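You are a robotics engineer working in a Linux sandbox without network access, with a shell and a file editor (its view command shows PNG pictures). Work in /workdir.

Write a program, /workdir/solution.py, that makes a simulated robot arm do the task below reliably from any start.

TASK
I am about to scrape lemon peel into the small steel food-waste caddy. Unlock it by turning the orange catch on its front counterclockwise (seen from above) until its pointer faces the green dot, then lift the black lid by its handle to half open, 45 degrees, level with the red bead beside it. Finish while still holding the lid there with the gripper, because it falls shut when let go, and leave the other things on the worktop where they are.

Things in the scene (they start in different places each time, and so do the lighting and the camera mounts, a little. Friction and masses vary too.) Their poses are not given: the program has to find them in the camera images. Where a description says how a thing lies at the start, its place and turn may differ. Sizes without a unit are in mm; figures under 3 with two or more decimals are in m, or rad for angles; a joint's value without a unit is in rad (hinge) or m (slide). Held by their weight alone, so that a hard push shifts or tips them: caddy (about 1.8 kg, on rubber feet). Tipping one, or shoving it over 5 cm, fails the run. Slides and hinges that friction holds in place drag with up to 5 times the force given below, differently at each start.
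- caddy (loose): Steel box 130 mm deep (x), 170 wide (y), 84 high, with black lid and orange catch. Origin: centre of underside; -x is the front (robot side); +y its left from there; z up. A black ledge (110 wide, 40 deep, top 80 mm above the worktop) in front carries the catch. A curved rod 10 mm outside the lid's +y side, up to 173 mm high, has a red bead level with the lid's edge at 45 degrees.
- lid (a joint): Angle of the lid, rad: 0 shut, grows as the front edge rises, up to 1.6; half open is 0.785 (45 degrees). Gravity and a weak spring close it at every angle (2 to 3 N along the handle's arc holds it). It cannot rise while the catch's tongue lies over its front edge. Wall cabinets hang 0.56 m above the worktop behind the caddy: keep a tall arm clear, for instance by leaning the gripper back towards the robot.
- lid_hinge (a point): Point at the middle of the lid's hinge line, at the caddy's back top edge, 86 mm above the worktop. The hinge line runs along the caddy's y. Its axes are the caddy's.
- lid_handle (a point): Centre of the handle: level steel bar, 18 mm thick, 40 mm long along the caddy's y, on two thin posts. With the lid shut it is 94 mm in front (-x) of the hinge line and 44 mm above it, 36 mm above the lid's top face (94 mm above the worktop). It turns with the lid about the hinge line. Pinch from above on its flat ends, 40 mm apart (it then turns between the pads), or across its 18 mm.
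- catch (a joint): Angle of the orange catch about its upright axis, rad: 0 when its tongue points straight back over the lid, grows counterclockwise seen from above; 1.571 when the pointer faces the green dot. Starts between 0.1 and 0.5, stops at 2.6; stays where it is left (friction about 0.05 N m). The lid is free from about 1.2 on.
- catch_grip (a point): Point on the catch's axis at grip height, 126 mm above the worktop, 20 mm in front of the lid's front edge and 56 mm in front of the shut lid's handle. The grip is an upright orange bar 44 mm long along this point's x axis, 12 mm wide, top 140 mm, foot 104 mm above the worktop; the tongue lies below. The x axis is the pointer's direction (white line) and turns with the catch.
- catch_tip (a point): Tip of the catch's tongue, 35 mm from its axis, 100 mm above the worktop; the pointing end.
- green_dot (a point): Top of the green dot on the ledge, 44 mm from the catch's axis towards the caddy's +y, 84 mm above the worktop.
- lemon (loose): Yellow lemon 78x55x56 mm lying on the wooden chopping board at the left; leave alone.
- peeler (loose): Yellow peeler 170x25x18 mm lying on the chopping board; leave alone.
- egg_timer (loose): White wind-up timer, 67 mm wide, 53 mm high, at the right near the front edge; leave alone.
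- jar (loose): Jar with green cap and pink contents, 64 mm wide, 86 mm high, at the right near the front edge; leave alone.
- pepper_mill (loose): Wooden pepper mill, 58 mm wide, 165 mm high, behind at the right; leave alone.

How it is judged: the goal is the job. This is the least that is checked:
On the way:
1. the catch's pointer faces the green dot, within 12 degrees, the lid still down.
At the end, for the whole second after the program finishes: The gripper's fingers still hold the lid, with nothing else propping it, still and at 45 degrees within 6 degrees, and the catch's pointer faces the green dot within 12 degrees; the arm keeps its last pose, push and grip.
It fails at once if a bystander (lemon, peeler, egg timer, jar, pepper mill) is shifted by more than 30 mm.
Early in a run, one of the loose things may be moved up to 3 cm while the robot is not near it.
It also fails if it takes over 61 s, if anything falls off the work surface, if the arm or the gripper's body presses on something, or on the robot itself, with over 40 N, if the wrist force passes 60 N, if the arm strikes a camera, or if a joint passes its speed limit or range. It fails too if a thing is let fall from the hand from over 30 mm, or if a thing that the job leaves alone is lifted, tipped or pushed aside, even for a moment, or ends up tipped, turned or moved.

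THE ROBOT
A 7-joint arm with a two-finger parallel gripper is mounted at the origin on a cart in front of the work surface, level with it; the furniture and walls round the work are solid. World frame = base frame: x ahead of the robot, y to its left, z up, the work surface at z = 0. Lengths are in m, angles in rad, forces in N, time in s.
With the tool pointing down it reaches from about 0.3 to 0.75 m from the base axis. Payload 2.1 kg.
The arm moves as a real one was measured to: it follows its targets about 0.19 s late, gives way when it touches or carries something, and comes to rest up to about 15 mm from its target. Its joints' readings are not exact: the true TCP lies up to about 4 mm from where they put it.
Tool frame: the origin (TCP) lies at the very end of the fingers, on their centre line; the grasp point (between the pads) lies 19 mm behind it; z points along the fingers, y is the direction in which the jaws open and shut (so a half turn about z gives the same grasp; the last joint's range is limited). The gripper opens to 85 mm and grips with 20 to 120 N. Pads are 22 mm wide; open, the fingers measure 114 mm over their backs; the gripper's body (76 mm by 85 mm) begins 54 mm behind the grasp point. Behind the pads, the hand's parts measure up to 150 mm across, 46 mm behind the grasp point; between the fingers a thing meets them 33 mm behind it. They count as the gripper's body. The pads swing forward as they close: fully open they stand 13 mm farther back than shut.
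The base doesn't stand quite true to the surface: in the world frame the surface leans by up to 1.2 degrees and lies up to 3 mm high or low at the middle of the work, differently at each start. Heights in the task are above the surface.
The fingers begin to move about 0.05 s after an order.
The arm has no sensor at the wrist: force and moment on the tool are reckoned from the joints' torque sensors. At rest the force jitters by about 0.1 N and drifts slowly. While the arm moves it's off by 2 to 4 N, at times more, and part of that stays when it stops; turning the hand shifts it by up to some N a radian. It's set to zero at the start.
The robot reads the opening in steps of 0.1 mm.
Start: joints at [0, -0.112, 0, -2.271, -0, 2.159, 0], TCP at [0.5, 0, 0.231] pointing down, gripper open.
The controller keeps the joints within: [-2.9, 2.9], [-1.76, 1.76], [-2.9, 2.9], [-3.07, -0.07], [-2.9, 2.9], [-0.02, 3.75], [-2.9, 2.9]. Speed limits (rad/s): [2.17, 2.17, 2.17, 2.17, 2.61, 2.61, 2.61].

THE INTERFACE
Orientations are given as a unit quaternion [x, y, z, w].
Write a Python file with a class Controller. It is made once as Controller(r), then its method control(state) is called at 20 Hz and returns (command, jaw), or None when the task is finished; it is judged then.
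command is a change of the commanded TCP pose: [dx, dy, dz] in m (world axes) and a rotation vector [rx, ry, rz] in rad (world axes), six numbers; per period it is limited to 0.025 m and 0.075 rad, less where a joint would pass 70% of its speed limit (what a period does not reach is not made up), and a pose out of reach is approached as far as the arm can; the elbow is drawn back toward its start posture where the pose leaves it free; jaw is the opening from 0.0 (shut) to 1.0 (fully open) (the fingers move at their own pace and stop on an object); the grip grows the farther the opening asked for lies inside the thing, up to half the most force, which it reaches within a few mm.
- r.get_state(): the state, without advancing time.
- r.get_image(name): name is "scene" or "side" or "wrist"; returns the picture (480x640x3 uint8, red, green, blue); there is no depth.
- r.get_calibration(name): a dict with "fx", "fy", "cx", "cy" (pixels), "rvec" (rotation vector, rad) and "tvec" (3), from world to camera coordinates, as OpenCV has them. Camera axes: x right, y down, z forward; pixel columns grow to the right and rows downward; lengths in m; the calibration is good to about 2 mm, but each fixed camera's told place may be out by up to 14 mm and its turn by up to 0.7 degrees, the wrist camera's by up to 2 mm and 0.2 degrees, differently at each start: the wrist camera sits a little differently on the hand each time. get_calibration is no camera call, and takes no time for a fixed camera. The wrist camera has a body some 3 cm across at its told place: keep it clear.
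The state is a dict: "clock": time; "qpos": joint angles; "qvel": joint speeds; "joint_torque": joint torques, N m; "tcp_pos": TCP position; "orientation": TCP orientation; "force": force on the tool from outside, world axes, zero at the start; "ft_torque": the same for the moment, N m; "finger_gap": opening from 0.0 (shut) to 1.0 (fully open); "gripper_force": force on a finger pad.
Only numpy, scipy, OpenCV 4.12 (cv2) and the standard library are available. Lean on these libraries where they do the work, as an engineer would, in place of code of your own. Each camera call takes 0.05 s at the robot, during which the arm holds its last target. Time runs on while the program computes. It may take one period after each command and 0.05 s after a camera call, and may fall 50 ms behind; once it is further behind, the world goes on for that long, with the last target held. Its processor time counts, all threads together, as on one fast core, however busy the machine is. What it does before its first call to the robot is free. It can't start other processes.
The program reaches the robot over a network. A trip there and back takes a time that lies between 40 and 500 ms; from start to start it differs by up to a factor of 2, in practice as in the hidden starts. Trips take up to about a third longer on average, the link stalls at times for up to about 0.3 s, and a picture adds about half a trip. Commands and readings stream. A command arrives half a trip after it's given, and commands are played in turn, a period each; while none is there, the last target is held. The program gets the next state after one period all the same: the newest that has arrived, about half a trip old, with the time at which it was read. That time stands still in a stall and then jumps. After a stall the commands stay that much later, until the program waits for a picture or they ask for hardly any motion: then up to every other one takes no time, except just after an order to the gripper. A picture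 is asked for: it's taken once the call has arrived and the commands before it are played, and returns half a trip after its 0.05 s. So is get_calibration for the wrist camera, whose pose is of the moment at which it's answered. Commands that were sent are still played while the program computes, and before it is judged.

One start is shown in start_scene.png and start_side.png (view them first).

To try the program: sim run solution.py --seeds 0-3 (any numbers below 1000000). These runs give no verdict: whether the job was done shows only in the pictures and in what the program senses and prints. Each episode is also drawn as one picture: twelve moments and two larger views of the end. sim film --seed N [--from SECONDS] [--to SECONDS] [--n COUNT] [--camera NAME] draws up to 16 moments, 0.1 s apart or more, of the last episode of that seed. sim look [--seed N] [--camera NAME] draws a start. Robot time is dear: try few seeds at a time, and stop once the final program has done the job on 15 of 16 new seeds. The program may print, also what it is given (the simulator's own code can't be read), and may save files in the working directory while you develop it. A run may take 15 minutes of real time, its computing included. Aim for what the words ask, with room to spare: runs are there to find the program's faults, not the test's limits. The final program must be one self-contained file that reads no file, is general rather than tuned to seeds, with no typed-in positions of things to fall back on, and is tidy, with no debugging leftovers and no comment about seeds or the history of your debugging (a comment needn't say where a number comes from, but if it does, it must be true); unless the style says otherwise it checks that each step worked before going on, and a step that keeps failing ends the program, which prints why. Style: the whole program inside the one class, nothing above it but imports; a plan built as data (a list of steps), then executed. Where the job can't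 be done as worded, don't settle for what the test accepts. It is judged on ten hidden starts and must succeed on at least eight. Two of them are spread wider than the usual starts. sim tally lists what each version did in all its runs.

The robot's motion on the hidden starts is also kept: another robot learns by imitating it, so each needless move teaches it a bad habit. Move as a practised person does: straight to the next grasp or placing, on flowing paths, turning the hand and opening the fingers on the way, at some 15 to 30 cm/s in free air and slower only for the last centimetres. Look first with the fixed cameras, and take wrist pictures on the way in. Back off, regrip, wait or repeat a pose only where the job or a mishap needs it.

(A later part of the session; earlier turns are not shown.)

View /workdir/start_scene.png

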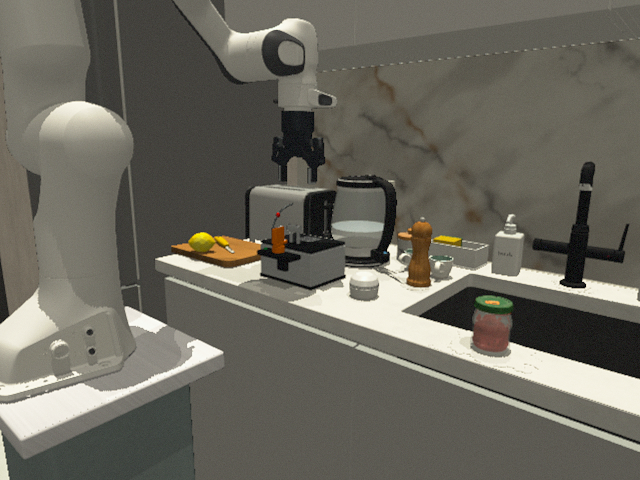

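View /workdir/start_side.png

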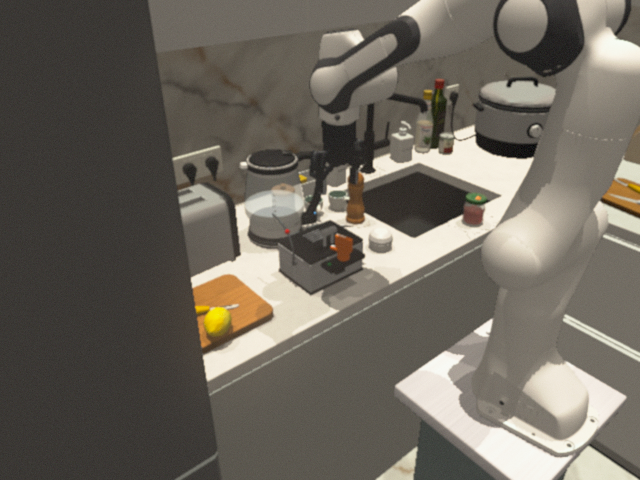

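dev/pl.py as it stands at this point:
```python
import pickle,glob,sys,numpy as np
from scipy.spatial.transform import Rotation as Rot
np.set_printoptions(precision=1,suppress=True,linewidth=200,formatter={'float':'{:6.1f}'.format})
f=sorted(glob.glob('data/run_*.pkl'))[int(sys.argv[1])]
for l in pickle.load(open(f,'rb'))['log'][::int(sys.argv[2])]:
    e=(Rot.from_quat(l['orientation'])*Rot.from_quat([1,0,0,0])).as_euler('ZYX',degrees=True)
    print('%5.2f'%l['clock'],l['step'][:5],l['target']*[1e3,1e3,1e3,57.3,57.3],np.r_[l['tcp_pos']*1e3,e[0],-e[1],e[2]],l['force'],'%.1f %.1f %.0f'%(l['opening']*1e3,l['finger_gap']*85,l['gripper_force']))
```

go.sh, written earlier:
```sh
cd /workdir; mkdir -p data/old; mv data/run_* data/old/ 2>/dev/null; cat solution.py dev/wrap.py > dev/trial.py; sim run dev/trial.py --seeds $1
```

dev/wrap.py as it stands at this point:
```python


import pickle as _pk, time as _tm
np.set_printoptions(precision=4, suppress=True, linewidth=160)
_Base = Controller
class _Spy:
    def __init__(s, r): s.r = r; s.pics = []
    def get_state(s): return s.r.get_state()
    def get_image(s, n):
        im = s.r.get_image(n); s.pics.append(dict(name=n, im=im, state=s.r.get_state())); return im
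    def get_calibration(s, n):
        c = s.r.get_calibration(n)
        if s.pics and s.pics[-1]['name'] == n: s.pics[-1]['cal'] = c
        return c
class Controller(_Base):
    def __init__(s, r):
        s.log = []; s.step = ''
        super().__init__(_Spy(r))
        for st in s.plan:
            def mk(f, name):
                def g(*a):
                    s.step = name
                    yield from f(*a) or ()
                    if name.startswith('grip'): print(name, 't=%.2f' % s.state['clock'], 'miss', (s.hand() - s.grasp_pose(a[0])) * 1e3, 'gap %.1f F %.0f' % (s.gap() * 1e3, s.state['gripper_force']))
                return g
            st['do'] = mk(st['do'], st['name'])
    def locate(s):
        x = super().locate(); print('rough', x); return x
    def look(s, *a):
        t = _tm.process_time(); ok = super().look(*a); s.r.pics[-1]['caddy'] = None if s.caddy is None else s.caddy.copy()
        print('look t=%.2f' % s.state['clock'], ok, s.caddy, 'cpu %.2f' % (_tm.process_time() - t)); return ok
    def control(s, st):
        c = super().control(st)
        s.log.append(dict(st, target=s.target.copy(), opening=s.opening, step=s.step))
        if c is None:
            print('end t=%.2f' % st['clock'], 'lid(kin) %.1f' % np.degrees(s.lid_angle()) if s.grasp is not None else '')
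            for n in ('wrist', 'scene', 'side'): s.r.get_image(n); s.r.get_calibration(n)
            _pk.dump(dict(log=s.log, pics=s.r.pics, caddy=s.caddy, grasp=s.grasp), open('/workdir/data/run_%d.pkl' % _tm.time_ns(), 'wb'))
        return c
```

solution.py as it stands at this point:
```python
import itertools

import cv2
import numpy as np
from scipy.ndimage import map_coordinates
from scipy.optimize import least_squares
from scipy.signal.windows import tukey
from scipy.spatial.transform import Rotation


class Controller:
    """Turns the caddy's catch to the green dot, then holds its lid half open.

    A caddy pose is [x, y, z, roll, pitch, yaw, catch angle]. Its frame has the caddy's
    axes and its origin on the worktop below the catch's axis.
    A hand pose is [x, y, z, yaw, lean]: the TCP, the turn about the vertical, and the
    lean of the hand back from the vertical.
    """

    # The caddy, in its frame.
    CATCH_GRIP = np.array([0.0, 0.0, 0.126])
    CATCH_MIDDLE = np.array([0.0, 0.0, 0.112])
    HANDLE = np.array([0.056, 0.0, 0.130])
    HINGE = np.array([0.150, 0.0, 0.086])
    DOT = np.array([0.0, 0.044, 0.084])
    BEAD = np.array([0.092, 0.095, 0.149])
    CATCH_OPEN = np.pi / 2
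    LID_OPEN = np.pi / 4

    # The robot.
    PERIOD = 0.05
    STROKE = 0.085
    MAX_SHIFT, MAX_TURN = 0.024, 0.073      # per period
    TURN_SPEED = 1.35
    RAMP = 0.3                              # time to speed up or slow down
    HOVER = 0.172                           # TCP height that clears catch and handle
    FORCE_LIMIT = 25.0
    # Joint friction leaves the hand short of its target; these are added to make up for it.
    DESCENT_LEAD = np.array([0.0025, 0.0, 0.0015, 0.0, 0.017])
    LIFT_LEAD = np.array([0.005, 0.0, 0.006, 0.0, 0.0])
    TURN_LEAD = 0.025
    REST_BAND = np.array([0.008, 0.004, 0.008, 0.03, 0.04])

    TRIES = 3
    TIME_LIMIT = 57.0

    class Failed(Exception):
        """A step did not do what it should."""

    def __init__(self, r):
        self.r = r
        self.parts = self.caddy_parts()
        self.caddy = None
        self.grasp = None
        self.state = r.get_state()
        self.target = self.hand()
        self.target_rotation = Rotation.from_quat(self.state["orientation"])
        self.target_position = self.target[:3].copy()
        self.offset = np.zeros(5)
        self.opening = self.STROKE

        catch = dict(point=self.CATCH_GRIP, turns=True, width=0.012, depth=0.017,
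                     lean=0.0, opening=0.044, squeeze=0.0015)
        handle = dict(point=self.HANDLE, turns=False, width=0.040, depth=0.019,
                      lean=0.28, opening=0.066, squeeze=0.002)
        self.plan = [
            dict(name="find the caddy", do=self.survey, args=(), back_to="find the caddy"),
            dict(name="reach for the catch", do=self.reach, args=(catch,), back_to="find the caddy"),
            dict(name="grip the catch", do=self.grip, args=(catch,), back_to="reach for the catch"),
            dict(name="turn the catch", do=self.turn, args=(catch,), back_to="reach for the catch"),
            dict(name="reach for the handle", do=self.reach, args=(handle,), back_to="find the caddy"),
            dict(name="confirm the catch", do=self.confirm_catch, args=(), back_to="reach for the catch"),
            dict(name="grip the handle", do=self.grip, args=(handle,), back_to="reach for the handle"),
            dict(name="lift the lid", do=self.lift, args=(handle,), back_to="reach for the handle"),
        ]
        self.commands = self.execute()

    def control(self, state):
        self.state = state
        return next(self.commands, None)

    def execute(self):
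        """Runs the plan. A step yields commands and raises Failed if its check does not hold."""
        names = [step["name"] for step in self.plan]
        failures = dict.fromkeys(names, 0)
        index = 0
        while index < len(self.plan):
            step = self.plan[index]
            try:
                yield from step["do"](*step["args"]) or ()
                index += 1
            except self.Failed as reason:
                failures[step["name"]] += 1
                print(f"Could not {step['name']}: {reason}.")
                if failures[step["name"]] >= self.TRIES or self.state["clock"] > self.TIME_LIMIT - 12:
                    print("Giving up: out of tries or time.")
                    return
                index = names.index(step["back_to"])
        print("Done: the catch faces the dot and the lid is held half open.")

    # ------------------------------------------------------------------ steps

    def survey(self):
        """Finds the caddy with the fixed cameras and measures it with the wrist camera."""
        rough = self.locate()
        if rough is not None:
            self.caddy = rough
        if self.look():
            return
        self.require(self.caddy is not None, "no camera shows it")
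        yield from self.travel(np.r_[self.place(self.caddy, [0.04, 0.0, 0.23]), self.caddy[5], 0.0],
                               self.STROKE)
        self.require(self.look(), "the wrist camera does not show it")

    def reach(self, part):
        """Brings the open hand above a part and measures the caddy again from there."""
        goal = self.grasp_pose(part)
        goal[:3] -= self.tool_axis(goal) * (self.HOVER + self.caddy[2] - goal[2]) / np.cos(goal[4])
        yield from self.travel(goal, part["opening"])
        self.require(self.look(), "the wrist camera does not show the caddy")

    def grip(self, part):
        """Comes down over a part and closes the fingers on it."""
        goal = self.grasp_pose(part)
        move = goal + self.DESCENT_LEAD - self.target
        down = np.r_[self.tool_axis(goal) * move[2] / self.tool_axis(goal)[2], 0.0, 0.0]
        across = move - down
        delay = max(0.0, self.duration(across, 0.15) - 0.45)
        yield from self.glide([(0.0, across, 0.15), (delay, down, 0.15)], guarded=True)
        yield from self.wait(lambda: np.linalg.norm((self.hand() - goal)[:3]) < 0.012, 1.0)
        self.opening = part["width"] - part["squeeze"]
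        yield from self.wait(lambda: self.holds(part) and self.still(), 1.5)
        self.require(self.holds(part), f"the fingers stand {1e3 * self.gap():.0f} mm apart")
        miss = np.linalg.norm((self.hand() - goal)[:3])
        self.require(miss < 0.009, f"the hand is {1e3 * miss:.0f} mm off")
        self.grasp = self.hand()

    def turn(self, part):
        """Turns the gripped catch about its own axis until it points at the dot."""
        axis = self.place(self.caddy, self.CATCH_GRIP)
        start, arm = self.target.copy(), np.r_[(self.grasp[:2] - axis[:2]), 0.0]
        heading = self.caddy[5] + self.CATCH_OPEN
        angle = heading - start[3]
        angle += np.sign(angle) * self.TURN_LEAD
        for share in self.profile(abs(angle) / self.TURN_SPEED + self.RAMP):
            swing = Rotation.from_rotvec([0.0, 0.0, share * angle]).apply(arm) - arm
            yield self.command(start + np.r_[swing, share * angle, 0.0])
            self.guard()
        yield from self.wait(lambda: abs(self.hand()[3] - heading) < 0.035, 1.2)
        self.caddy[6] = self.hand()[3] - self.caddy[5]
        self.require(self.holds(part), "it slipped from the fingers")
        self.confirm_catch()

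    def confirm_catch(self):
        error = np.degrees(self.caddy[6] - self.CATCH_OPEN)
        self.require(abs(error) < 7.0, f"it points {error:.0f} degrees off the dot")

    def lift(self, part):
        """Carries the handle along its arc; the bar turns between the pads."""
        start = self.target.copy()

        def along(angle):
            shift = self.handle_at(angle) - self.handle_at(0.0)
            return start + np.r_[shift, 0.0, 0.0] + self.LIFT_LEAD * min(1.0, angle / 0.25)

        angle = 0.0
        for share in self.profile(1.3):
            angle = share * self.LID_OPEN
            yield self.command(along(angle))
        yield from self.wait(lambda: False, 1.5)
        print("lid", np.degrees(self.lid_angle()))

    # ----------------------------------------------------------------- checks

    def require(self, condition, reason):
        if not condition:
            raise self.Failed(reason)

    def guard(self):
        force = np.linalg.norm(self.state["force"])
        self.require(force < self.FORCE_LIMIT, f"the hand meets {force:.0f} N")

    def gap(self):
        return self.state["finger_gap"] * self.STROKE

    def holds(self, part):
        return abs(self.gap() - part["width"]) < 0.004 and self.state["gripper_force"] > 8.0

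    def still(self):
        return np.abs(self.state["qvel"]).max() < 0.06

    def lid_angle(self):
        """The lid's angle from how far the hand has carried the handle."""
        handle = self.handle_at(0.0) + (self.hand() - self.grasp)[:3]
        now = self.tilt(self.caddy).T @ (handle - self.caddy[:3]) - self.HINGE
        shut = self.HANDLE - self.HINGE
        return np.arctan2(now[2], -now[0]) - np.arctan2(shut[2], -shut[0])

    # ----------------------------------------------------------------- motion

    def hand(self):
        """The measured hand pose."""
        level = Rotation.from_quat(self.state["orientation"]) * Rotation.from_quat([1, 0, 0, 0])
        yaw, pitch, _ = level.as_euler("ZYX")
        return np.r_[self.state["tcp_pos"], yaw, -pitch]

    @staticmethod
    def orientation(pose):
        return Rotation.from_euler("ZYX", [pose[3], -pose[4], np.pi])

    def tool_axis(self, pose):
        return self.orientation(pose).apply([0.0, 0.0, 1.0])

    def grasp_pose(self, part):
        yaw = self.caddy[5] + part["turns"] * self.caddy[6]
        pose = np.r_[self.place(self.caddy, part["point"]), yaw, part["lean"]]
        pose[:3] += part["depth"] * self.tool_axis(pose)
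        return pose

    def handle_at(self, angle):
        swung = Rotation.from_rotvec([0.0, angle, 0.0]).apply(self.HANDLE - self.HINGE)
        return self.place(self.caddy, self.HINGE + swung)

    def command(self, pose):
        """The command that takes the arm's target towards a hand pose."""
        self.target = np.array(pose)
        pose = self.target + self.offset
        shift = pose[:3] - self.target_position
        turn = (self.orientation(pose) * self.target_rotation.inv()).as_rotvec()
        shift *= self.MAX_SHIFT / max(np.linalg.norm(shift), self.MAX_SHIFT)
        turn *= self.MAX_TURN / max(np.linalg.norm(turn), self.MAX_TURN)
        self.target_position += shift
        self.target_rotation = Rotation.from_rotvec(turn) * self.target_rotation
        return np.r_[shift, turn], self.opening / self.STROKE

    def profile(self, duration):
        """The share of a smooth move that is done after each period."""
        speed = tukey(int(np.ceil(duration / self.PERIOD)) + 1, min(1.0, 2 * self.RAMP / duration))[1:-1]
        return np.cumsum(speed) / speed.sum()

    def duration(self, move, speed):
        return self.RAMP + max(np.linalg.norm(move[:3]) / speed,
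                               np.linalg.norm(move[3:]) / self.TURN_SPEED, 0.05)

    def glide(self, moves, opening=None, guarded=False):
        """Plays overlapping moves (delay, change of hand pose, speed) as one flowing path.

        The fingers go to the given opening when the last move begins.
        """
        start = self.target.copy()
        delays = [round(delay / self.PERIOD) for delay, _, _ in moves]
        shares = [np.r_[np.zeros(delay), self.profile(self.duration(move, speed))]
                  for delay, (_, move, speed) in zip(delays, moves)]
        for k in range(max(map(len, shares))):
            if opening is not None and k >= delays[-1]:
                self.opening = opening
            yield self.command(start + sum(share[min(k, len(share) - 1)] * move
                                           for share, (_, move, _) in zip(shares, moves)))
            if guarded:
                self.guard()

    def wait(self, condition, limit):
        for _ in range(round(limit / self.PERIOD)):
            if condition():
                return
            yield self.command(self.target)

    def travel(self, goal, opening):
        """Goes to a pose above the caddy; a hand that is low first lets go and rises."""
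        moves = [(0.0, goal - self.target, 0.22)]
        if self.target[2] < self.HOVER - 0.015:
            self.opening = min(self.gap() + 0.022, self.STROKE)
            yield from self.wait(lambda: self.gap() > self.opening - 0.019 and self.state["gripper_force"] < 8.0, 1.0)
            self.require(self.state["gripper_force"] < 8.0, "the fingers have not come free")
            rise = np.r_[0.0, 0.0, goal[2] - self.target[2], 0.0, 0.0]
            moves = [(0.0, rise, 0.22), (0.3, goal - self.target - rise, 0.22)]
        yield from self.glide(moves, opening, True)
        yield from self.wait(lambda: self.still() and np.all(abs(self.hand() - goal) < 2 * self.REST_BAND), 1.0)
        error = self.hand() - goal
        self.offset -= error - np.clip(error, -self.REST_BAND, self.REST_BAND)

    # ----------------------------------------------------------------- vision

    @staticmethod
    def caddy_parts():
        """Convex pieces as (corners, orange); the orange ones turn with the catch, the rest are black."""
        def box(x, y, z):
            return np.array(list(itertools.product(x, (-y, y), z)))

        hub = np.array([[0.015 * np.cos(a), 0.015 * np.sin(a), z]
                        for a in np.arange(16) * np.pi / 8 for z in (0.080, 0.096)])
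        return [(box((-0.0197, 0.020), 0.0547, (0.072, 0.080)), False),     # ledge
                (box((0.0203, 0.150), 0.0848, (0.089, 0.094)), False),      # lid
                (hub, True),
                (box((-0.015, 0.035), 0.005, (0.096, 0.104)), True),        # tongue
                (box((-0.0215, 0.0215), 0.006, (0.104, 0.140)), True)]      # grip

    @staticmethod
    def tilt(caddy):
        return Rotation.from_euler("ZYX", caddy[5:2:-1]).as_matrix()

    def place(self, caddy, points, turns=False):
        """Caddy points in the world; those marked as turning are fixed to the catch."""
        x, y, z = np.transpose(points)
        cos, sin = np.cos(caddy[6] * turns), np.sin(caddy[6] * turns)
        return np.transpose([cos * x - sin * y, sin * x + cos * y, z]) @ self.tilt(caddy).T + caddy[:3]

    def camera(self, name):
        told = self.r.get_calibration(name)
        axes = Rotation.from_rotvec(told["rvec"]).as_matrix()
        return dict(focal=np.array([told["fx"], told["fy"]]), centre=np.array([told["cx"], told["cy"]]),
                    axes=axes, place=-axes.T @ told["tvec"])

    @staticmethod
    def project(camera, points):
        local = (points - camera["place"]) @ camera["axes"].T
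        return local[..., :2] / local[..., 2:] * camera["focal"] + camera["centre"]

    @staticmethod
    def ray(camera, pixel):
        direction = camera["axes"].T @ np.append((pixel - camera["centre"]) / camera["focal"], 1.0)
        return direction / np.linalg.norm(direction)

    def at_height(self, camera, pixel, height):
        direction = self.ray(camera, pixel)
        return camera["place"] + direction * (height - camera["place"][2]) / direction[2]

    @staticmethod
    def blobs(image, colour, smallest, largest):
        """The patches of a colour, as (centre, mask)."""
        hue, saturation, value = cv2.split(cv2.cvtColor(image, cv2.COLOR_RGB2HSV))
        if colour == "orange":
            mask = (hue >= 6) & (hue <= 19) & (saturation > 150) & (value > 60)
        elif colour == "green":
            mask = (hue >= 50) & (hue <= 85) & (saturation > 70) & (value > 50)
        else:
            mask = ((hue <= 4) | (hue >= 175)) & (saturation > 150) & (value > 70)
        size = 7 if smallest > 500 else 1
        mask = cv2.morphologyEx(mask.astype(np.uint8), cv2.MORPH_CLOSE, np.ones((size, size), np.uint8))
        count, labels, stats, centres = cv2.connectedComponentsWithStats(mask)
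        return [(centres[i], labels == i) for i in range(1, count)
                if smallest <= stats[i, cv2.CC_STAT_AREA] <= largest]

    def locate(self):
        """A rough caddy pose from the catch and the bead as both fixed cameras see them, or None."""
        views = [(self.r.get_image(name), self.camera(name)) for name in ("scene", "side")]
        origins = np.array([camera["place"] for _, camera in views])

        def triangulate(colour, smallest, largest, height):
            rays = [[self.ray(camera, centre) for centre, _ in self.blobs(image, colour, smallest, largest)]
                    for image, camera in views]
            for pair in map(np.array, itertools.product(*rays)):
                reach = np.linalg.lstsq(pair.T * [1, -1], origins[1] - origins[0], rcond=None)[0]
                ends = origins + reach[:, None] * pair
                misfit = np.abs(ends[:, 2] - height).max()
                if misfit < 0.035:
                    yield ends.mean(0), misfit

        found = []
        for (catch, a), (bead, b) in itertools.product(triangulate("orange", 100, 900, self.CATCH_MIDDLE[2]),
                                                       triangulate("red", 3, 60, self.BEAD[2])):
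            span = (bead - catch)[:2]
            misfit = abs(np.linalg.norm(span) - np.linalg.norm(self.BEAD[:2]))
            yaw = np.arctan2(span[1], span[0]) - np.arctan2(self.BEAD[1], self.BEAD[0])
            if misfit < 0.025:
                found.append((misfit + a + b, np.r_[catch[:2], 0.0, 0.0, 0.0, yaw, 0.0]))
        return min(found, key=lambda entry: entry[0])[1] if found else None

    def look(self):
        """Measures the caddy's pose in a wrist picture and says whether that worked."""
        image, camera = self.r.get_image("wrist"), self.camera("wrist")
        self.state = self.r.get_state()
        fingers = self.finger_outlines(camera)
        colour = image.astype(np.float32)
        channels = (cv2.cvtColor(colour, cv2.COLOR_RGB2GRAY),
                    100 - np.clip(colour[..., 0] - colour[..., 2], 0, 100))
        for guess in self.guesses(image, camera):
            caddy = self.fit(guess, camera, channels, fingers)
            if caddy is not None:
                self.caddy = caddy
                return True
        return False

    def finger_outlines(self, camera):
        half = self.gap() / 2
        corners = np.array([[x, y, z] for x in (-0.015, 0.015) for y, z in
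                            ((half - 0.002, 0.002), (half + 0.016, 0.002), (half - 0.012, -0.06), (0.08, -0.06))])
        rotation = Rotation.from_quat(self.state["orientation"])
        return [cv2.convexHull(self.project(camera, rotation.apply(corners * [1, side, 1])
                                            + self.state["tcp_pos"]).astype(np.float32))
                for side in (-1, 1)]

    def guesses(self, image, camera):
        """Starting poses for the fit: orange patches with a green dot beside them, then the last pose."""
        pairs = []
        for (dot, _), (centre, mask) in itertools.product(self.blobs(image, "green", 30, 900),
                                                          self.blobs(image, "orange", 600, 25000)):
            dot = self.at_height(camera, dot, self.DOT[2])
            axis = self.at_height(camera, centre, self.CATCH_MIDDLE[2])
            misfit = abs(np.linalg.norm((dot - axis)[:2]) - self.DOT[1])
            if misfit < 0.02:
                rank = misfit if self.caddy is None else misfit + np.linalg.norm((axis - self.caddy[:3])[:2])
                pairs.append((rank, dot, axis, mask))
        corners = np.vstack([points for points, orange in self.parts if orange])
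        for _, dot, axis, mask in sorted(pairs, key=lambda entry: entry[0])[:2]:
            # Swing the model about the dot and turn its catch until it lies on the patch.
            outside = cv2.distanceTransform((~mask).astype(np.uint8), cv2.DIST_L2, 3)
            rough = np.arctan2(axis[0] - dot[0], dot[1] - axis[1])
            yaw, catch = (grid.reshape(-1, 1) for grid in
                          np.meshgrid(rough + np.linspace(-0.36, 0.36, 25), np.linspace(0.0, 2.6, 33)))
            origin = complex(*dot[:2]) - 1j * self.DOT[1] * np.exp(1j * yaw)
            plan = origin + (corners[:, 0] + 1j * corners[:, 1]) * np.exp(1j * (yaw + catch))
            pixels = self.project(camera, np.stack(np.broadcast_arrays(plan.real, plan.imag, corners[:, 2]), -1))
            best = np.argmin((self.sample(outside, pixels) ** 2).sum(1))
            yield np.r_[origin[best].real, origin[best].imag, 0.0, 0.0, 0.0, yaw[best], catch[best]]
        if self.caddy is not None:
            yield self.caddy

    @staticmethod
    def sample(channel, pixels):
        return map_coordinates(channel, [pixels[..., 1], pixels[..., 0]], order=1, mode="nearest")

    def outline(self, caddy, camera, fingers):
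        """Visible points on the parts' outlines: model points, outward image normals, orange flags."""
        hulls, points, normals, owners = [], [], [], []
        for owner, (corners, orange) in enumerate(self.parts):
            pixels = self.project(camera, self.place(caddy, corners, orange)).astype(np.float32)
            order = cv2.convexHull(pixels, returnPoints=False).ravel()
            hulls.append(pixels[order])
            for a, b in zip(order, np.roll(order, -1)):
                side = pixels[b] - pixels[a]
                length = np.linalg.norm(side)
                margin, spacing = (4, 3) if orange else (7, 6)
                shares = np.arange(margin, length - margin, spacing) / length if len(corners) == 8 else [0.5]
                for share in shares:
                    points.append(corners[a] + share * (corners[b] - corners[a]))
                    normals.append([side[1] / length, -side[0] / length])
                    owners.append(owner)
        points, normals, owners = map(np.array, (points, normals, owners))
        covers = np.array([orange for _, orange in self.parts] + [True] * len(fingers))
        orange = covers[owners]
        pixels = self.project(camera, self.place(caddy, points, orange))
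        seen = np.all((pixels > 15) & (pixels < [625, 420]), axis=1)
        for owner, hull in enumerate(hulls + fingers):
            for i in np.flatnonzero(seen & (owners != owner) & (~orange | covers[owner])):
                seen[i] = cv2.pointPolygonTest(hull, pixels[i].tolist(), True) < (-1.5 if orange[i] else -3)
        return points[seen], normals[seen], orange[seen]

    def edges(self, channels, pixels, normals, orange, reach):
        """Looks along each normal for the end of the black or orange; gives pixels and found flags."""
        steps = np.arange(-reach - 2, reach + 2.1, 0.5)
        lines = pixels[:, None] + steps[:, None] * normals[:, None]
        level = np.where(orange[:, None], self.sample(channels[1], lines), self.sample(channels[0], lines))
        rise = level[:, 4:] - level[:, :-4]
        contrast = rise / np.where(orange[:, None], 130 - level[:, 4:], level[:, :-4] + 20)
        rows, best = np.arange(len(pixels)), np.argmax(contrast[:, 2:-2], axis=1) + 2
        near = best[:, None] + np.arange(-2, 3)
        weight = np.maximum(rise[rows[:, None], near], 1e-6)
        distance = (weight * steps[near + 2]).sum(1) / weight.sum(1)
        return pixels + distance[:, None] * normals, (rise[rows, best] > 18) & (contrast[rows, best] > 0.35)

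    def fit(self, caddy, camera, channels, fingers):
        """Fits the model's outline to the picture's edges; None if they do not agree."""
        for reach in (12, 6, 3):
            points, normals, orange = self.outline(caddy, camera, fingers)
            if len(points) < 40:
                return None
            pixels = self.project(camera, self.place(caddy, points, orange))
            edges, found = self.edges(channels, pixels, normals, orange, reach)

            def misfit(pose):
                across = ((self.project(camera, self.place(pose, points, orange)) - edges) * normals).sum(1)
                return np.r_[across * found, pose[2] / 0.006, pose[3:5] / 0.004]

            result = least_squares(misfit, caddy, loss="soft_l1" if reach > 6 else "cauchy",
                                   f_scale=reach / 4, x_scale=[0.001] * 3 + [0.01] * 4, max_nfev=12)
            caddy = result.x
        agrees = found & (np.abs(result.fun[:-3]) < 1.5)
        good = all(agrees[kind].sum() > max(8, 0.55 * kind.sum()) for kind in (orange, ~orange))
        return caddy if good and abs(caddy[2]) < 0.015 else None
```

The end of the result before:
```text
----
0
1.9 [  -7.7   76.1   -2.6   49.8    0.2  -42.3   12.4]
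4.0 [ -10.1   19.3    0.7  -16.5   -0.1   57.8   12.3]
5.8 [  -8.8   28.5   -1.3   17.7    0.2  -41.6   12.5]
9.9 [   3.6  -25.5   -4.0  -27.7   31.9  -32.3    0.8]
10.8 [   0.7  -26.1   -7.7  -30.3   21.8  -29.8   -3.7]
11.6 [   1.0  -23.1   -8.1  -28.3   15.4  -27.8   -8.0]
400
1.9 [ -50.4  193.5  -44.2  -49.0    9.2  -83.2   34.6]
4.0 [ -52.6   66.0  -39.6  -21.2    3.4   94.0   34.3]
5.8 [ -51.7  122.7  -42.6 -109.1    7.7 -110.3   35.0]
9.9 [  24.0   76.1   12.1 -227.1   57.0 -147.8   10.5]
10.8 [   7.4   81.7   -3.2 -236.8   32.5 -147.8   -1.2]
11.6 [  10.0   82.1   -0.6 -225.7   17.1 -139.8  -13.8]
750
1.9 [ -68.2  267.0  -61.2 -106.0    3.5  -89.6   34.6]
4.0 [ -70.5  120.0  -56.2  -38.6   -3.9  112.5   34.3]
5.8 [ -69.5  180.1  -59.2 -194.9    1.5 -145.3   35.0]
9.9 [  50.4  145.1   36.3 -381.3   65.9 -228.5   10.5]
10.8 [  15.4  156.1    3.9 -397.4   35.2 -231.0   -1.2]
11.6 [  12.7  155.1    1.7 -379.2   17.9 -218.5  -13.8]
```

```bash
cd /workdir; python3 - <<'E'
s=open('solution.py').read()
s=s.replace("""            dict(name="grip the catch",""","""            dict(name="see the caddy at rest", do=self.watch, args=(), back_to="find the caddy"),
            dict(name="grip the catch",""")
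s=s.replace("""    TRIES = 3
""","""    EARLY = 5.0                             # time after setting off in which the caddy may be pushed
    TRIES = 3
""")
s=s.replace("""        self.grasp = None
""","""        self.picture = None
        self.first_seen = None
        self.grasp = None
""",1)
s=s.replace('''    def grip(self, part):''','''    def watch(self):
        """Stays above the catch until the caddy has been pushed or the time for that is over.

        A push with the fingers round the catch would jam them.
        """
        place, time = self.first_seen
        while np.linalg.norm(self.caddy[:2] - place) < 0.008 and self.state["clock"] < time + self.EARLY:
            picture = self.r.get_image("wrist")
            if np.mean(cv2.absdiff(picture, self.picture) > 60) > 0.01:
                self.require(self.look(picture), "the wrist camera has lost it")
            else:
                yield self.command(self.target)

    def grip(self, part):''')
s=s.replace('''    def look(self):
        """Measures the caddy's pose in a wrist picture and says whether that worked."""
        image, camera = self.r.get_image("wrist"), self.camera("wrist")
''','''    def look(self, image=None):
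        """Measures the caddy's pose in a wrist picture and says whether that worked."""
        self.picture = image = self.r.get_image("wrist") if image is None else image
        camera = self.camera("wrist")
''')
s=s.replace('''                self.caddy = caddy
                return True''','''                self.caddy = caddy
                self.first_seen = self.first_seen or (caddy[:2], self.state["clock"])
                return True''')
s=s.replace("x_scale=[0.001] * 3 + [0.01] * 4, max_nfev=12)","x_scale=[0.001] * 3 + [0.01] * 4, ftol=0.005, max_nfev=8)")
s=s.replace("self.duration(across, 0.15) - 0.45","self.duration(across, 0.15) - 0.35")
s=s.replace("opening=0.066, squeeze=0.002","opening=0.066, squeeze=0.001")
open('solution.py','w').write(s)
w=open('dev/wrap.py').read()
w=w.replace("        im = s.r.get_image(n); s.pics","        if s.pics and 'cal' not in s.pics[-1]: s.pics.pop()\n        im = s.r.get_image(n); s.pics")
w=w.replace("                    s.step = name\n","                    s.step = name; before = s.hand()\n")
w=w.replace("'gap %.1f F","'move', ((s.grasp_pose(a[0]) - before) * 1e3)[:2], 'gap %.1f F").replace("precision=4","precision=3")
open('dev/wrap.py','w').write(w)
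E
bash dev/go.sh 0; python3 dev/pl.py 0 2 | awk '$1>3.9'
```

```text
seed 0: ran (15.12 s)
  peaks (forces smoothed over 0.04 s; joint_speed as a share of its limit): {'wrist_N': 7.44, 'joint_speed': 0.52}
  printed:
    rough [0.467 0.015 0.    0.    0.    0.378 0.   ]
    look t=0.51 True [0.462 0.008 0.002 0.001 0.002 0.392 0.17 ] cpu 0.06
    look t=1.90 True [0.462 0.01  0.003 0.002 0.007 0.397 0.191] cpu 0.06
    look t=2.09 True [0.462 0.01  0.002 0.002 0.011 0.396 0.189] cpu 0.07
    look t=3.88 True [ 0.465 -0.007  0.002  0.002  0.012  0.395  0.176] cpu 0.08
    grip the catch t=5.12 miss [-0.609 -0.198 -0.175 -5.98  -0.253] move [  1.84  -14.817] gap 11.5 F 42
    look t=9.29 True [ 0.466 -0.006  0.002  0.001 -0.002  0.392  1.572] cpu 0.09
    grip the handle t=10.54 miss [-4.1   -1.893 -1.519 -3.934 -2.257] move [14.848  5.344] gap 39.4 F 21
    lid 42.75894722919025
    Done: the catch faces the dot and the lid is held half open.
    end t=13.29 lid(kin) 42.8
seed 0 drawn, picture: /workdir/pics/film_51_0.png
1 run
 3.93 grip  [ 463.3    6.1  173.4   32.3    0.1] [ 464.3    8.0  170.8   31.4   -0.9    0.5] [  -2.5    1.0   -2.4] 44.0 44.0 0
 4.03 grip  [ 465.6    0.5  168.6   32.5    0.5] [ 464.3    8.0  170.8   31.4   -0.9    0.5] [  -2.5    1.1   -2.1] 44.0 44.0 0
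 4.13 grip  [ 467.9   -5.1  157.4   32.7    0.9] [ 464.3    8.0  170.8   31.5   -0.9    0.5] [  -2.2    0.9   -1.8] 44.0 44.0 0
 4.23 grip  [ 468.6   -6.8  143.3   32.7    1.0] [ 465.2    6.4  170.5   31.7   -0.7    0.4] [  -2.1    0.9   -1.1] 44.0 44.0 0
 4.33 grip  [ 468.6   -6.8  129.3   32.7    1.0] [ 466.3    2.6  168.3   31.9   -0.2    0.2] [  -4.8    0.8   -1.5] 44.0 44.0 0
 4.43 grip  [ 468.6   -6.8  118.0   32.7    1.0] [ 466.8   -2.8  160.4   32.1    0.3   -0.0] [  -3.5    1.0   -0.0] 44.0 44.0 0
 4.53 grip  [ 468.6   -6.8  113.2   32.7    1.0] [ 466.4   -5.6  149.5   32.2    0.4   -0.1] [  -4.2   -1.1    1.4] 44.0 44.0 0
 4.63 grip  [ 468.6   -6.8  112.8   32.7    1.0] [ 465.7   -6.3  134.3   32.3    0.4   -0.1] [  -5.3    0.6   -0.7] 44.0 44.0 0
 4.73 grip  [ 468.6   -6.8  112.8   32.7    1.0] [ 465.1   -6.5  121.7   32.4    0.2   -0.1] [  -4.2    0.1   -1.4] 10.5 44.0 0
 4.83 grip  [ 468.6   -6.8  112.8   32.7    1.0] [ 464.9   -6.6  113.8   32.4   -0.0    0.1] [  -3.9    0.1   -1.6] 10.5 44.0 0
 4.92 grip  [ 468.6   -6.8  112.8   32.7    1.0] [ 464.9   -6.6  111.2   32.4   -0.1    0.1] [  -3.8    0.5   -1.7] 10.5 35.7 0
 5.03 grip  [ 468.6   -6.8  112.8   32.7    1.0] [ 465.1   -6.6  111.0   32.4   -0.1    0.1] [  -4.7    0.4   -1.8] 10.5 19.6 0
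 5.12 turn  [ 468.6   -6.8  112.8   33.0    1.0] [ 465.5   -7.0  111.1   32.4   -0.0    0.0] [  -6.8    1.5    1.0] 10.5 11.5 42
 5.23 turn  [ 468.6   -6.8  112.8   35.6    1.0] [ 465.5   -7.0  111.1   32.4   -0.0    0.0] [  -6.8    1.1    1.1] 10.5 11.5 42
 5.33 turn  [ 468.7   -6.9  112.8   41.7    1.0] [ 465.5   -7.0  111.1   32.4   -0.0    0.0] [  -6.9    1.3    0.8] 10.5 11.5 42
 5.42 turn  [ 468.7   -6.9  112.8   49.1    1.0] [ 465.5   -7.0  111.1   33.0   -0.0    0.0] [  -6.9    1.1    1.2] 10.5 11.5 42
 5.53 turn  [ 468.8   -7.0  112.8   56.6    1.0] [ 465.5   -6.9  111.1   35.9   -0.0    0.1] [  -6.2   -0.3    1.5] 10.5 11.5 42
 5.63 turn  [ 468.8   -7.1  112.8   64.1    1.0] [ 465.5   -6.9  111.1   41.7    0.0    0.1] [  -8.2    0.4    1.6] 10.5 11.5 42
 5.73 turn  [ 468.9   -7.1  112.8   71.5    1.0] [ 465.5   -6.8  111.1   48.3    0.1    0.2] [  -8.1   -1.0    4.1] 10.5 11.5 42
 5.83 turn  [ 469.0   -7.2  112.8   79.0    1.0] [ 465.5   -6.8  111.1   55.4    0.2    0.2] [ -10.1    0.5    2.5] 10.5 11.5 42
 5.92 turn  [ 469.0   -7.2  112.8   86.5    1.0] [ 465.5   -6.8  111.1   62.2    0.3    0.2] [ -10.4   -2.0    3.1] 10.5 11.5 42
 6.03 turn  [ 469.1   -7.2  112.8   94.0    1.0] [ 465.4   -6.8  111.1   70.2    0.4    0.2] [ -10.9   -0.6    3.9] 10.5 11.5 42
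 6.13 turn  [ 469.2   -7.2  112.8  101.4    1.0] [ 465.3   -6.8  111.1   77.7    0.4    0.2] [ -11.6   -3.2    3.6] 10.5 11.5 42
 6.22 turn  [ 469.3   -7.2  112.8  108.5    1.0] [ 465.2   -6.8  111.1   84.5    0.4    0.1] [ -10.8   -4.6    2.8] 10.5 11.5 42
 6.33 turn  [ 469.3   -7.2  112.8  113.0    1.0] [ 465.1   -6.8  111.1   91.9    0.5    0.1] [ -10.5   -2.6    2.7] 10.5 11.5 42
 6.43 turn  [ 469.4   -7.2  112.8  114.1    1.0] [ 465.0   -6.8  111.1   99.9    0.5    0.1] [  -9.6   -4.5    1.4] 10.5 11.5 42
 6.53 turn  [ 469.4   -7.2  112.8  114.1    1.0] [ 465.0   -6.8  111.1  105.9    0.5    0.0] [  -9.2   -5.7   -0.1] 10.5 11.5 42
 6.63 turn  [ 469.4   -7.2  112.8  114.1    1.0] [ 464.9   -6.8  111.1  110.4    0.5    0.0] [  -9.5   -4.9    0.6] 10.5 11.5 42
 6.73 reach [ 469.4   -7.2  112.8  114.1    1.0] [ 464.9   -6.8  111.2  112.3    0.5    0.0] [  -8.7   -4.8   -0.2] 33.5 11.5 42
 6.83 reach [ 469.4   -7.2  112.8  114.1    1.0] [ 464.9   -6.8  111.1  113.1    0.5    0.0] [  -8.6   -5.6   -1.7] 33.5 13.8 0
 6.93 reach [ 469.4   -7.2  116.1  114.1    1.0] [ 465.7   -7.3  111.4  113.4    0.5   -0.0] [  -8.2   -5.3   -0.4] 33.5 28.4 0
 7.03 reach [ 469.4   -7.2  128.9  114.1    1.0] [ 466.5   -7.8  111.7  113.5    0.5   -0.1] [  -8.5   -6.3   -1.6] 33.5 33.4 0
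 7.13 reach [ 469.4   -7.2  148.7  114.1    1.0] [ 467.0   -8.2  112.1  113.6    0.4   -0.2] [  -9.0   -5.6   -1.0] 33.5 33.4 0
 7.23 reach [ 469.8   -7.0  166.0  112.9    1.2] [ 467.8   -8.2  113.5  113.6    0.5   -0.1] [  -7.7   -5.3   -2.3] 66.0 33.4 0
 7.33 reach [ 471.8   -6.1  173.6  108.1    2.0] [ 469.2   -8.2  119.6  113.6    0.7    0.3] [  -8.4   -7.5   -3.2] 66.0 35.9 0
 7.42 reach [ 474.8   -4.7  174.3  100.8    3.2] [ 471.2   -8.2  132.2  113.6    0.8    0.5] [  -7.6   -6.7   -3.2] 66.0 49.1 0
 7.53 reach [ 477.9   -3.3  174.3   93.1    4.4] [ 473.9   -8.6  151.5  112.4    1.0    0.3] [  -6.3   -5.9    0.0] 66.0 64.8 0
 7.62 reach [ 481.0   -1.8  174.3   85.5    5.7] [ 475.7   -8.3  164.8  108.8    1.6   -0.1] [  -7.2   -5.4   -0.7] 66.0 66.0 0
 7.73 reach [ 484.1   -0.4  174.3   77.9    6.9] [ 477.7   -7.2  171.9  102.2    2.6   -0.6] [  -7.6   -4.4   -1.0] 66.0 66.0 0
 7.83 reach [ 487.2    1.1  174.3   70.3    8.2] [ 478.6   -5.9  172.7   95.2    3.9   -0.6] [  -7.6   -4.8    0.1] 66.0 66.0 0
 7.92 reach [ 490.3    2.5  174.3   62.7    9.5] [ 479.0   -4.5  173.0   88.5    5.1   -0.3] [  -7.2   -5.0   -2.7] 66.0 66.0 0
 8.03 reach [ 493.4    3.9  174.3   55.0   10.7] [ 480.2   -2.9  173.6   81.0    6.3    0.3] [  -7.7   -2.8   -0.6] 66.0 66.0 0
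 8.12 reach [ 496.5    5.4  174.3   47.4   12.0] [ 484.5   -1.5  174.8   73.4    7.5    0.4] [  -7.5   -2.2   -0.0] 66.0 66.0 0
 8.23 reach [ 499.6    6.8  174.3   39.8   13.2] [ 490.1    0.0  174.8   65.2    8.8    0.3] [  -7.7   -3.4    0.7] 66.0 66.0 0
 8.33 reach [ 502.7    8.3  174.3   32.2   14.5] [ 494.9    1.4  173.2   57.6    9.9    0.3] [  -6.1   -2.8    1.4] 66.0 66.0 0
 8.43 reach [ 505.3    9.5  174.3   25.8   15.5] [ 499.2    2.8  171.1   50.7   10.9    0.3] [  -5.6   -1.3   -0.2] 66.0 66.0 0
 8.52 reach [ 506.4   10.0  174.3   22.9   16.0] [ 503.0    4.3  169.4   43.7   11.9    0.2] [  -5.2   -1.6   -0.4] 66.0 66.0 0
 8.62 reach [ 506.5   10.1  174.3   22.7   16.0] [ 506.9    6.3  168.4   35.6   13.1    0.0] [  -5.1   -1.1   -1.2] 66.0 66.0 0
 8.73 reach [ 506.5   10.1  174.3   22.7   16.0] [ 508.8    9.5  168.1   29.1   14.2    0.2] [  -2.5    0.8   -0.8] 66.0 66.0 0
 8.83 reach [ 506.5   10.1  174.3   22.7   16.0] [ 508.6   12.0  168.2   25.8   14.8    0.4] [  -3.7    1.2   -0.4] 66.0 66.0 0
 8.93 reach [ 506.5   10.1  174.3   22.7   16.0] [ 507.9   12.2  168.6   24.4   15.0    0.6] [  -3.8    0.3   -0.3] 66.0 66.0 0
 9.03 reach [ 506.5   10.1  174.3   22.7   16.0] [ 507.8   11.8  169.2   23.8   15.1    0.6] [  -4.4   -0.9   -0.3] 66.0 66.0 0
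 9.34 grip  [ 507.8   10.4  172.4   22.6   16.3] [ 508.0   11.7  169.7   23.4   15.1    0.7] [  -3.8   -0.5    0.1] 66.0 66.0 0
 9.45 grip  [ 511.6   11.5  164.5   22.5   16.8] [ 508.0   11.7  169.7   23.3   15.1    0.7] [  -4.0   -0.5   -0.1] 66.0 66.0 0
 9.55 grip  [ 515.7   13.0  151.6   22.5   17.0] [ 508.3   11.5  169.8   23.3   15.2    0.7] [  -3.9   -0.5    0.0] 66.0 66.0 0
 9.65 grip  [ 519.3   14.5  137.9   22.5   17.0] [ 508.7   10.7  169.3   23.3   15.5    0.4] [  -4.2   -1.3    0.4] 66.0 66.0 0
 9.74 grip  [ 522.7   15.9  125.1   22.5   17.0] [ 509.2    9.8  167.6   23.2   15.8    0.1] [  -3.6   -0.7    0.6] 66.0 66.0 0
 9.84 grip  [ 524.8   16.8  117.2   22.5   17.0] [ 510.8    9.7  161.7   22.7   16.2    0.0] [  -2.4    0.0    1.9] 66.0 66.0 0
 9.94 grip  [ 525.4   17.0  115.2   22.5   17.0] [ 512.8   11.4  150.8   22.4   16.4    0.1] [  -3.0   -0.3    0.9] 66.0 66.0 0
10.05 grip  [ 525.4   17.0  115.2   22.5   17.0] [ 514.8   13.4  135.5   22.2   16.4    0.2] [  -3.2    2.3    0.1] 66.0 66.0 0
10.14 grip  [ 525.4   17.0  115.2   22.5   17.0] [ 515.2   14.4  123.0   22.2   16.1    0.2] [  -1.9    1.2   -0.7] 66.0 66.0 0
10.24 grip  [ 525.4   17.0  115.2   22.5   17.0] [ 515.7   14.8  114.1   22.2   15.9    0.2] [  -2.5    0.3   -1.1] 39.0 66.0 0
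10.34 grip  [ 525.4   17.0  115.2   22.5   17.0] [ 516.8   14.7  111.0   22.2   15.7    0.3] [  -2.6   -0.4   -0.5] 39.0 62.5 0
10.45 grip  [ 525.4   17.0  115.2   22.5   17.0] [ 518.2   14.8  111.7   22.2   15.9    0.2] [  -2.7    1.1   -0.6] 39.0 46.8 0
10.54 lift  [ 525.5   17.1  115.5   22.5   17.0] [ 518.8   15.1  112.2   22.2   15.9    0.2] [  -9.5   -0.9    3.9] 39.0 39.4 21
10.64 lift  [ 527.3   17.6  119.0   22.5   17.0] [ 518.8   15.1  112.2   22.2   15.9    0.2] [  -9.3   -0.1    3.6] 39.0 39.4 22
10.74 lift  [ 531.7   18.8  126.6   22.5   17.0] [ 518.8   15.1  112.2   22.2   15.9    0.2] [  -9.1   -0.1    3.9] 39.0 39.4 22
10.85 lift  [ 537.4   20.5  135.3   22.5   17.0] [ 518.8   15.1  112.3   22.2   15.9    0.2] [  -8.7    0.4    2.9] 39.0 39.4 22
10.95 lift  [ 543.4   22.4  143.6   22.5   17.0] [ 519.1   15.1  112.8   22.3   16.0    0.2] [  -9.2    0.3   -0.8] 39.0 39.4 22
11.04 lift  [ 548.4   24.4  149.6   22.5   17.0] [ 519.5   15.3  113.6   22.3   15.9    0.3] [ -10.4   -1.6   -2.3] 39.0 39.4 22
11.14 lift  [ 553.9   26.7  155.2   22.5   17.0] [ 521.8   16.0  116.7   22.5   15.7    0.4] [ -10.8   -2.0   -3.3] 39.0 39.4 22
11.25 lift  [ 559.7   29.1  160.4   22.5   17.0] [ 527.3   17.9  123.1   22.6   15.6    0.5] [ -10.0   -1.4   -3.5] 39.0 39.4 22
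11.34 lift  [ 565.9   31.7  165.0   22.5   17.0] [ 533.0   19.7  129.6   22.7   15.6    0.5] [ -10.2   -0.0   -3.7] 39.0 39.4 22
11.44 lift  [ 572.4   34.3  169.1   22.5   17.0] [ 539.1   21.9  136.6   22.7   15.7    0.5] [  -9.0   -1.3   -2.7] 39.0 39.4 22
11.55 lift  [ 579.0   37.0  172.5   22.5   17.0] [ 545.6   24.3  143.9   22.7   15.8    0.5] [  -6.9   -0.1   -3.9] 39.0 39.4 22
11.64 lift  [ 583.4   38.8  174.5   22.5   17.0] [ 551.6   26.6  149.9   22.7   16.1    0.4] [  -6.1   -1.2   -4.5] 39.0 39.4 22
11.75 lift  [ 584.5   39.3  174.9   22.5   17.0] [ 558.3   29.1  155.6   22.7   16.2    0.4] [  -5.6   -2.4   -4.7] 39.0 39.4 22
11.83 lift  [ 584.5   39.3  174.9   22.5   17.0] [ 562.9   30.8  159.0   22.7   16.2    0.4] [  -5.7   -1.5   -5.0] 39.0 39.4 22
11.94 lift  [ 584.5   39.3  174.9   22.5   17.0] [ 567.7   32.7  162.0   22.7   16.2    0.4] [  -5.2   -0.9   -3.3] 39.0 39.4 22
12.04 lift  [ 584.5   39.3  174.9   22.5   17.0] [ 570.0   33.5  163.4   22.7   16.3    0.4] [  -6.7   -2.1   -3.6] 39.0 39.4 22
12.15 lift  [ 584.5   39.3  174.9   22.5   17.0] [ 570.6   33.8  163.7   22.7   16.3    0.4] [  -6.6   -2.0   -3.3] 39.0 39.4 22
12.25 lift  [ 584.5   39.3  174.9   22.5   17.0] [ 570.6   33.8  163.7   22.7   16.3    0.4] [  -6.7   -1.9   -3.3] 39.0 39.4 22
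12.33 lift  [ 584.5   39.3  174.9   22.5   17.0] [ 570.6   33.8  163.7   22.7   16.3    0.4] [  -6.7   -1.8   -3.2] 39.0 39.4 22
12.44 lift  [ 584.5   39.3  174.9   22.5   17.0] [ 570.6   33.8  163.7   22.7   16.3    0.4] [  -6.9   -1.7   -3.3] 39.0 39.4 22
12.54 lift  [ 584.5   39.3  174.9   22.5   17.0] [ 570.6   33.8  163.7   22.7   16.3    0.4] [  -6.8   -2.0   -3.4] 39.0 39.4 22
12.64 lift  [ 584.5   39.3  174.9   22.5   17.0] [ 570.6   33.8  163.7   22.7   16.3    0.4] [  -6.7   -1.9   -3.2] 39.0 39.4 22
12.75 lift  [ 584.5   39.3  174.9   22.5   17.0] [ 570.6   33.8  163.7   22.7   16.3    0.4] [  -6.9   -2.0   -3.2] 39.0 39.4 22
12.85 lift  [ 584.5   39.3  174.9   22.5   17.0] [ 570.6   33.8  163.7   22.7   16.3    0.4] [  -6.8   -1.9   -3.3] 39.0 39.4 22
12.95 lift  [ 584.5   39.3  174.9   22.5   17.0] [ 570.6   33.8  163.7   22.7   16.3    0.4] [  -6.9   -1.9   -3.4] 39.0 39.4 22
13.05 lift  [ 584.5   39.3  174.9   22.5   17.0] [ 570.6   33.8  163.7   22.7   16.3    0.4] [  -6.7   -1.9   -3.3] 39.0 39.4 22
13.14 lift  [ 584.5   39.3  174.9   22.5   17.0] [ 570.6   33.8  163.7   22.7   16.3    0.4] [  -6.6   -1.9   -3.2] 39.0 39.4 22
13.24 lift  [ 584.5   39.3  174.9   22.5   17.0] [ 570.6   33.8  163.7   22.7   16.3    0.4] [  -6.7   -2.0   -3.2] 39.0 39.4 22
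```

View /workdir/pics/film_51_0.png

```bash
cd /workdir; cat > dev/endv.py <<'E'
import sys,pickle,glob,cv2,numpy as np
sys.path.insert(0,'.')
from solution import Controller
from scipy.spatial.transform import Rotation as Rot
class R:
    def __init__(s,p): s.p=p
    def get_state(s): return s.p['state']
    def get_calibration(s,n): return s.p['cal']
d=pickle.load(open(sorted(glob.glob('data/run_*'))[0],'rb'))
w=[p for p in d['pics'] if p['name']=='wrist']
out=[]
for p,ang in ((w[-2],0),(w[-1],np.radians(42.8))):
    c=Controller(R(p));cam=c.camera('wrist');im=cv2.resize((255*(p['im'][:,:,::-1]/255)**.6).astype(np.uint8),None,fx=1.5,fy=1.5)
    for i,(P,o) in enumerate(c.parts):
        if i==1: P=Rot.from_rotvec([0,ang,0]).apply(P-c.HINGE)+c.HINGE
        cv2.polylines(im,[cv2.convexHull(np.round((c.project(cam,c.place(d['caddy'],P,o))+.5)*1.5-.5).astype(np.int32))],True,(255,255,0),1)
    for h in c.finger_outlines(cam): cv2.polylines(im,[np.round(h*1.5).astype(np.int32)],True,(0,255,255),1)
    for P in (c.place(d['caddy'],c.BEAD),): cv2.circle(im,tuple((c.project(cam,P)*1.5).astype(int)),3,(0,255,0),-1)
    out.append(im)
cv2.imwrite('pics/z.png',np.hstack(out))
E
python3 dev/endv.py
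```

View /workdir/pics/z.png

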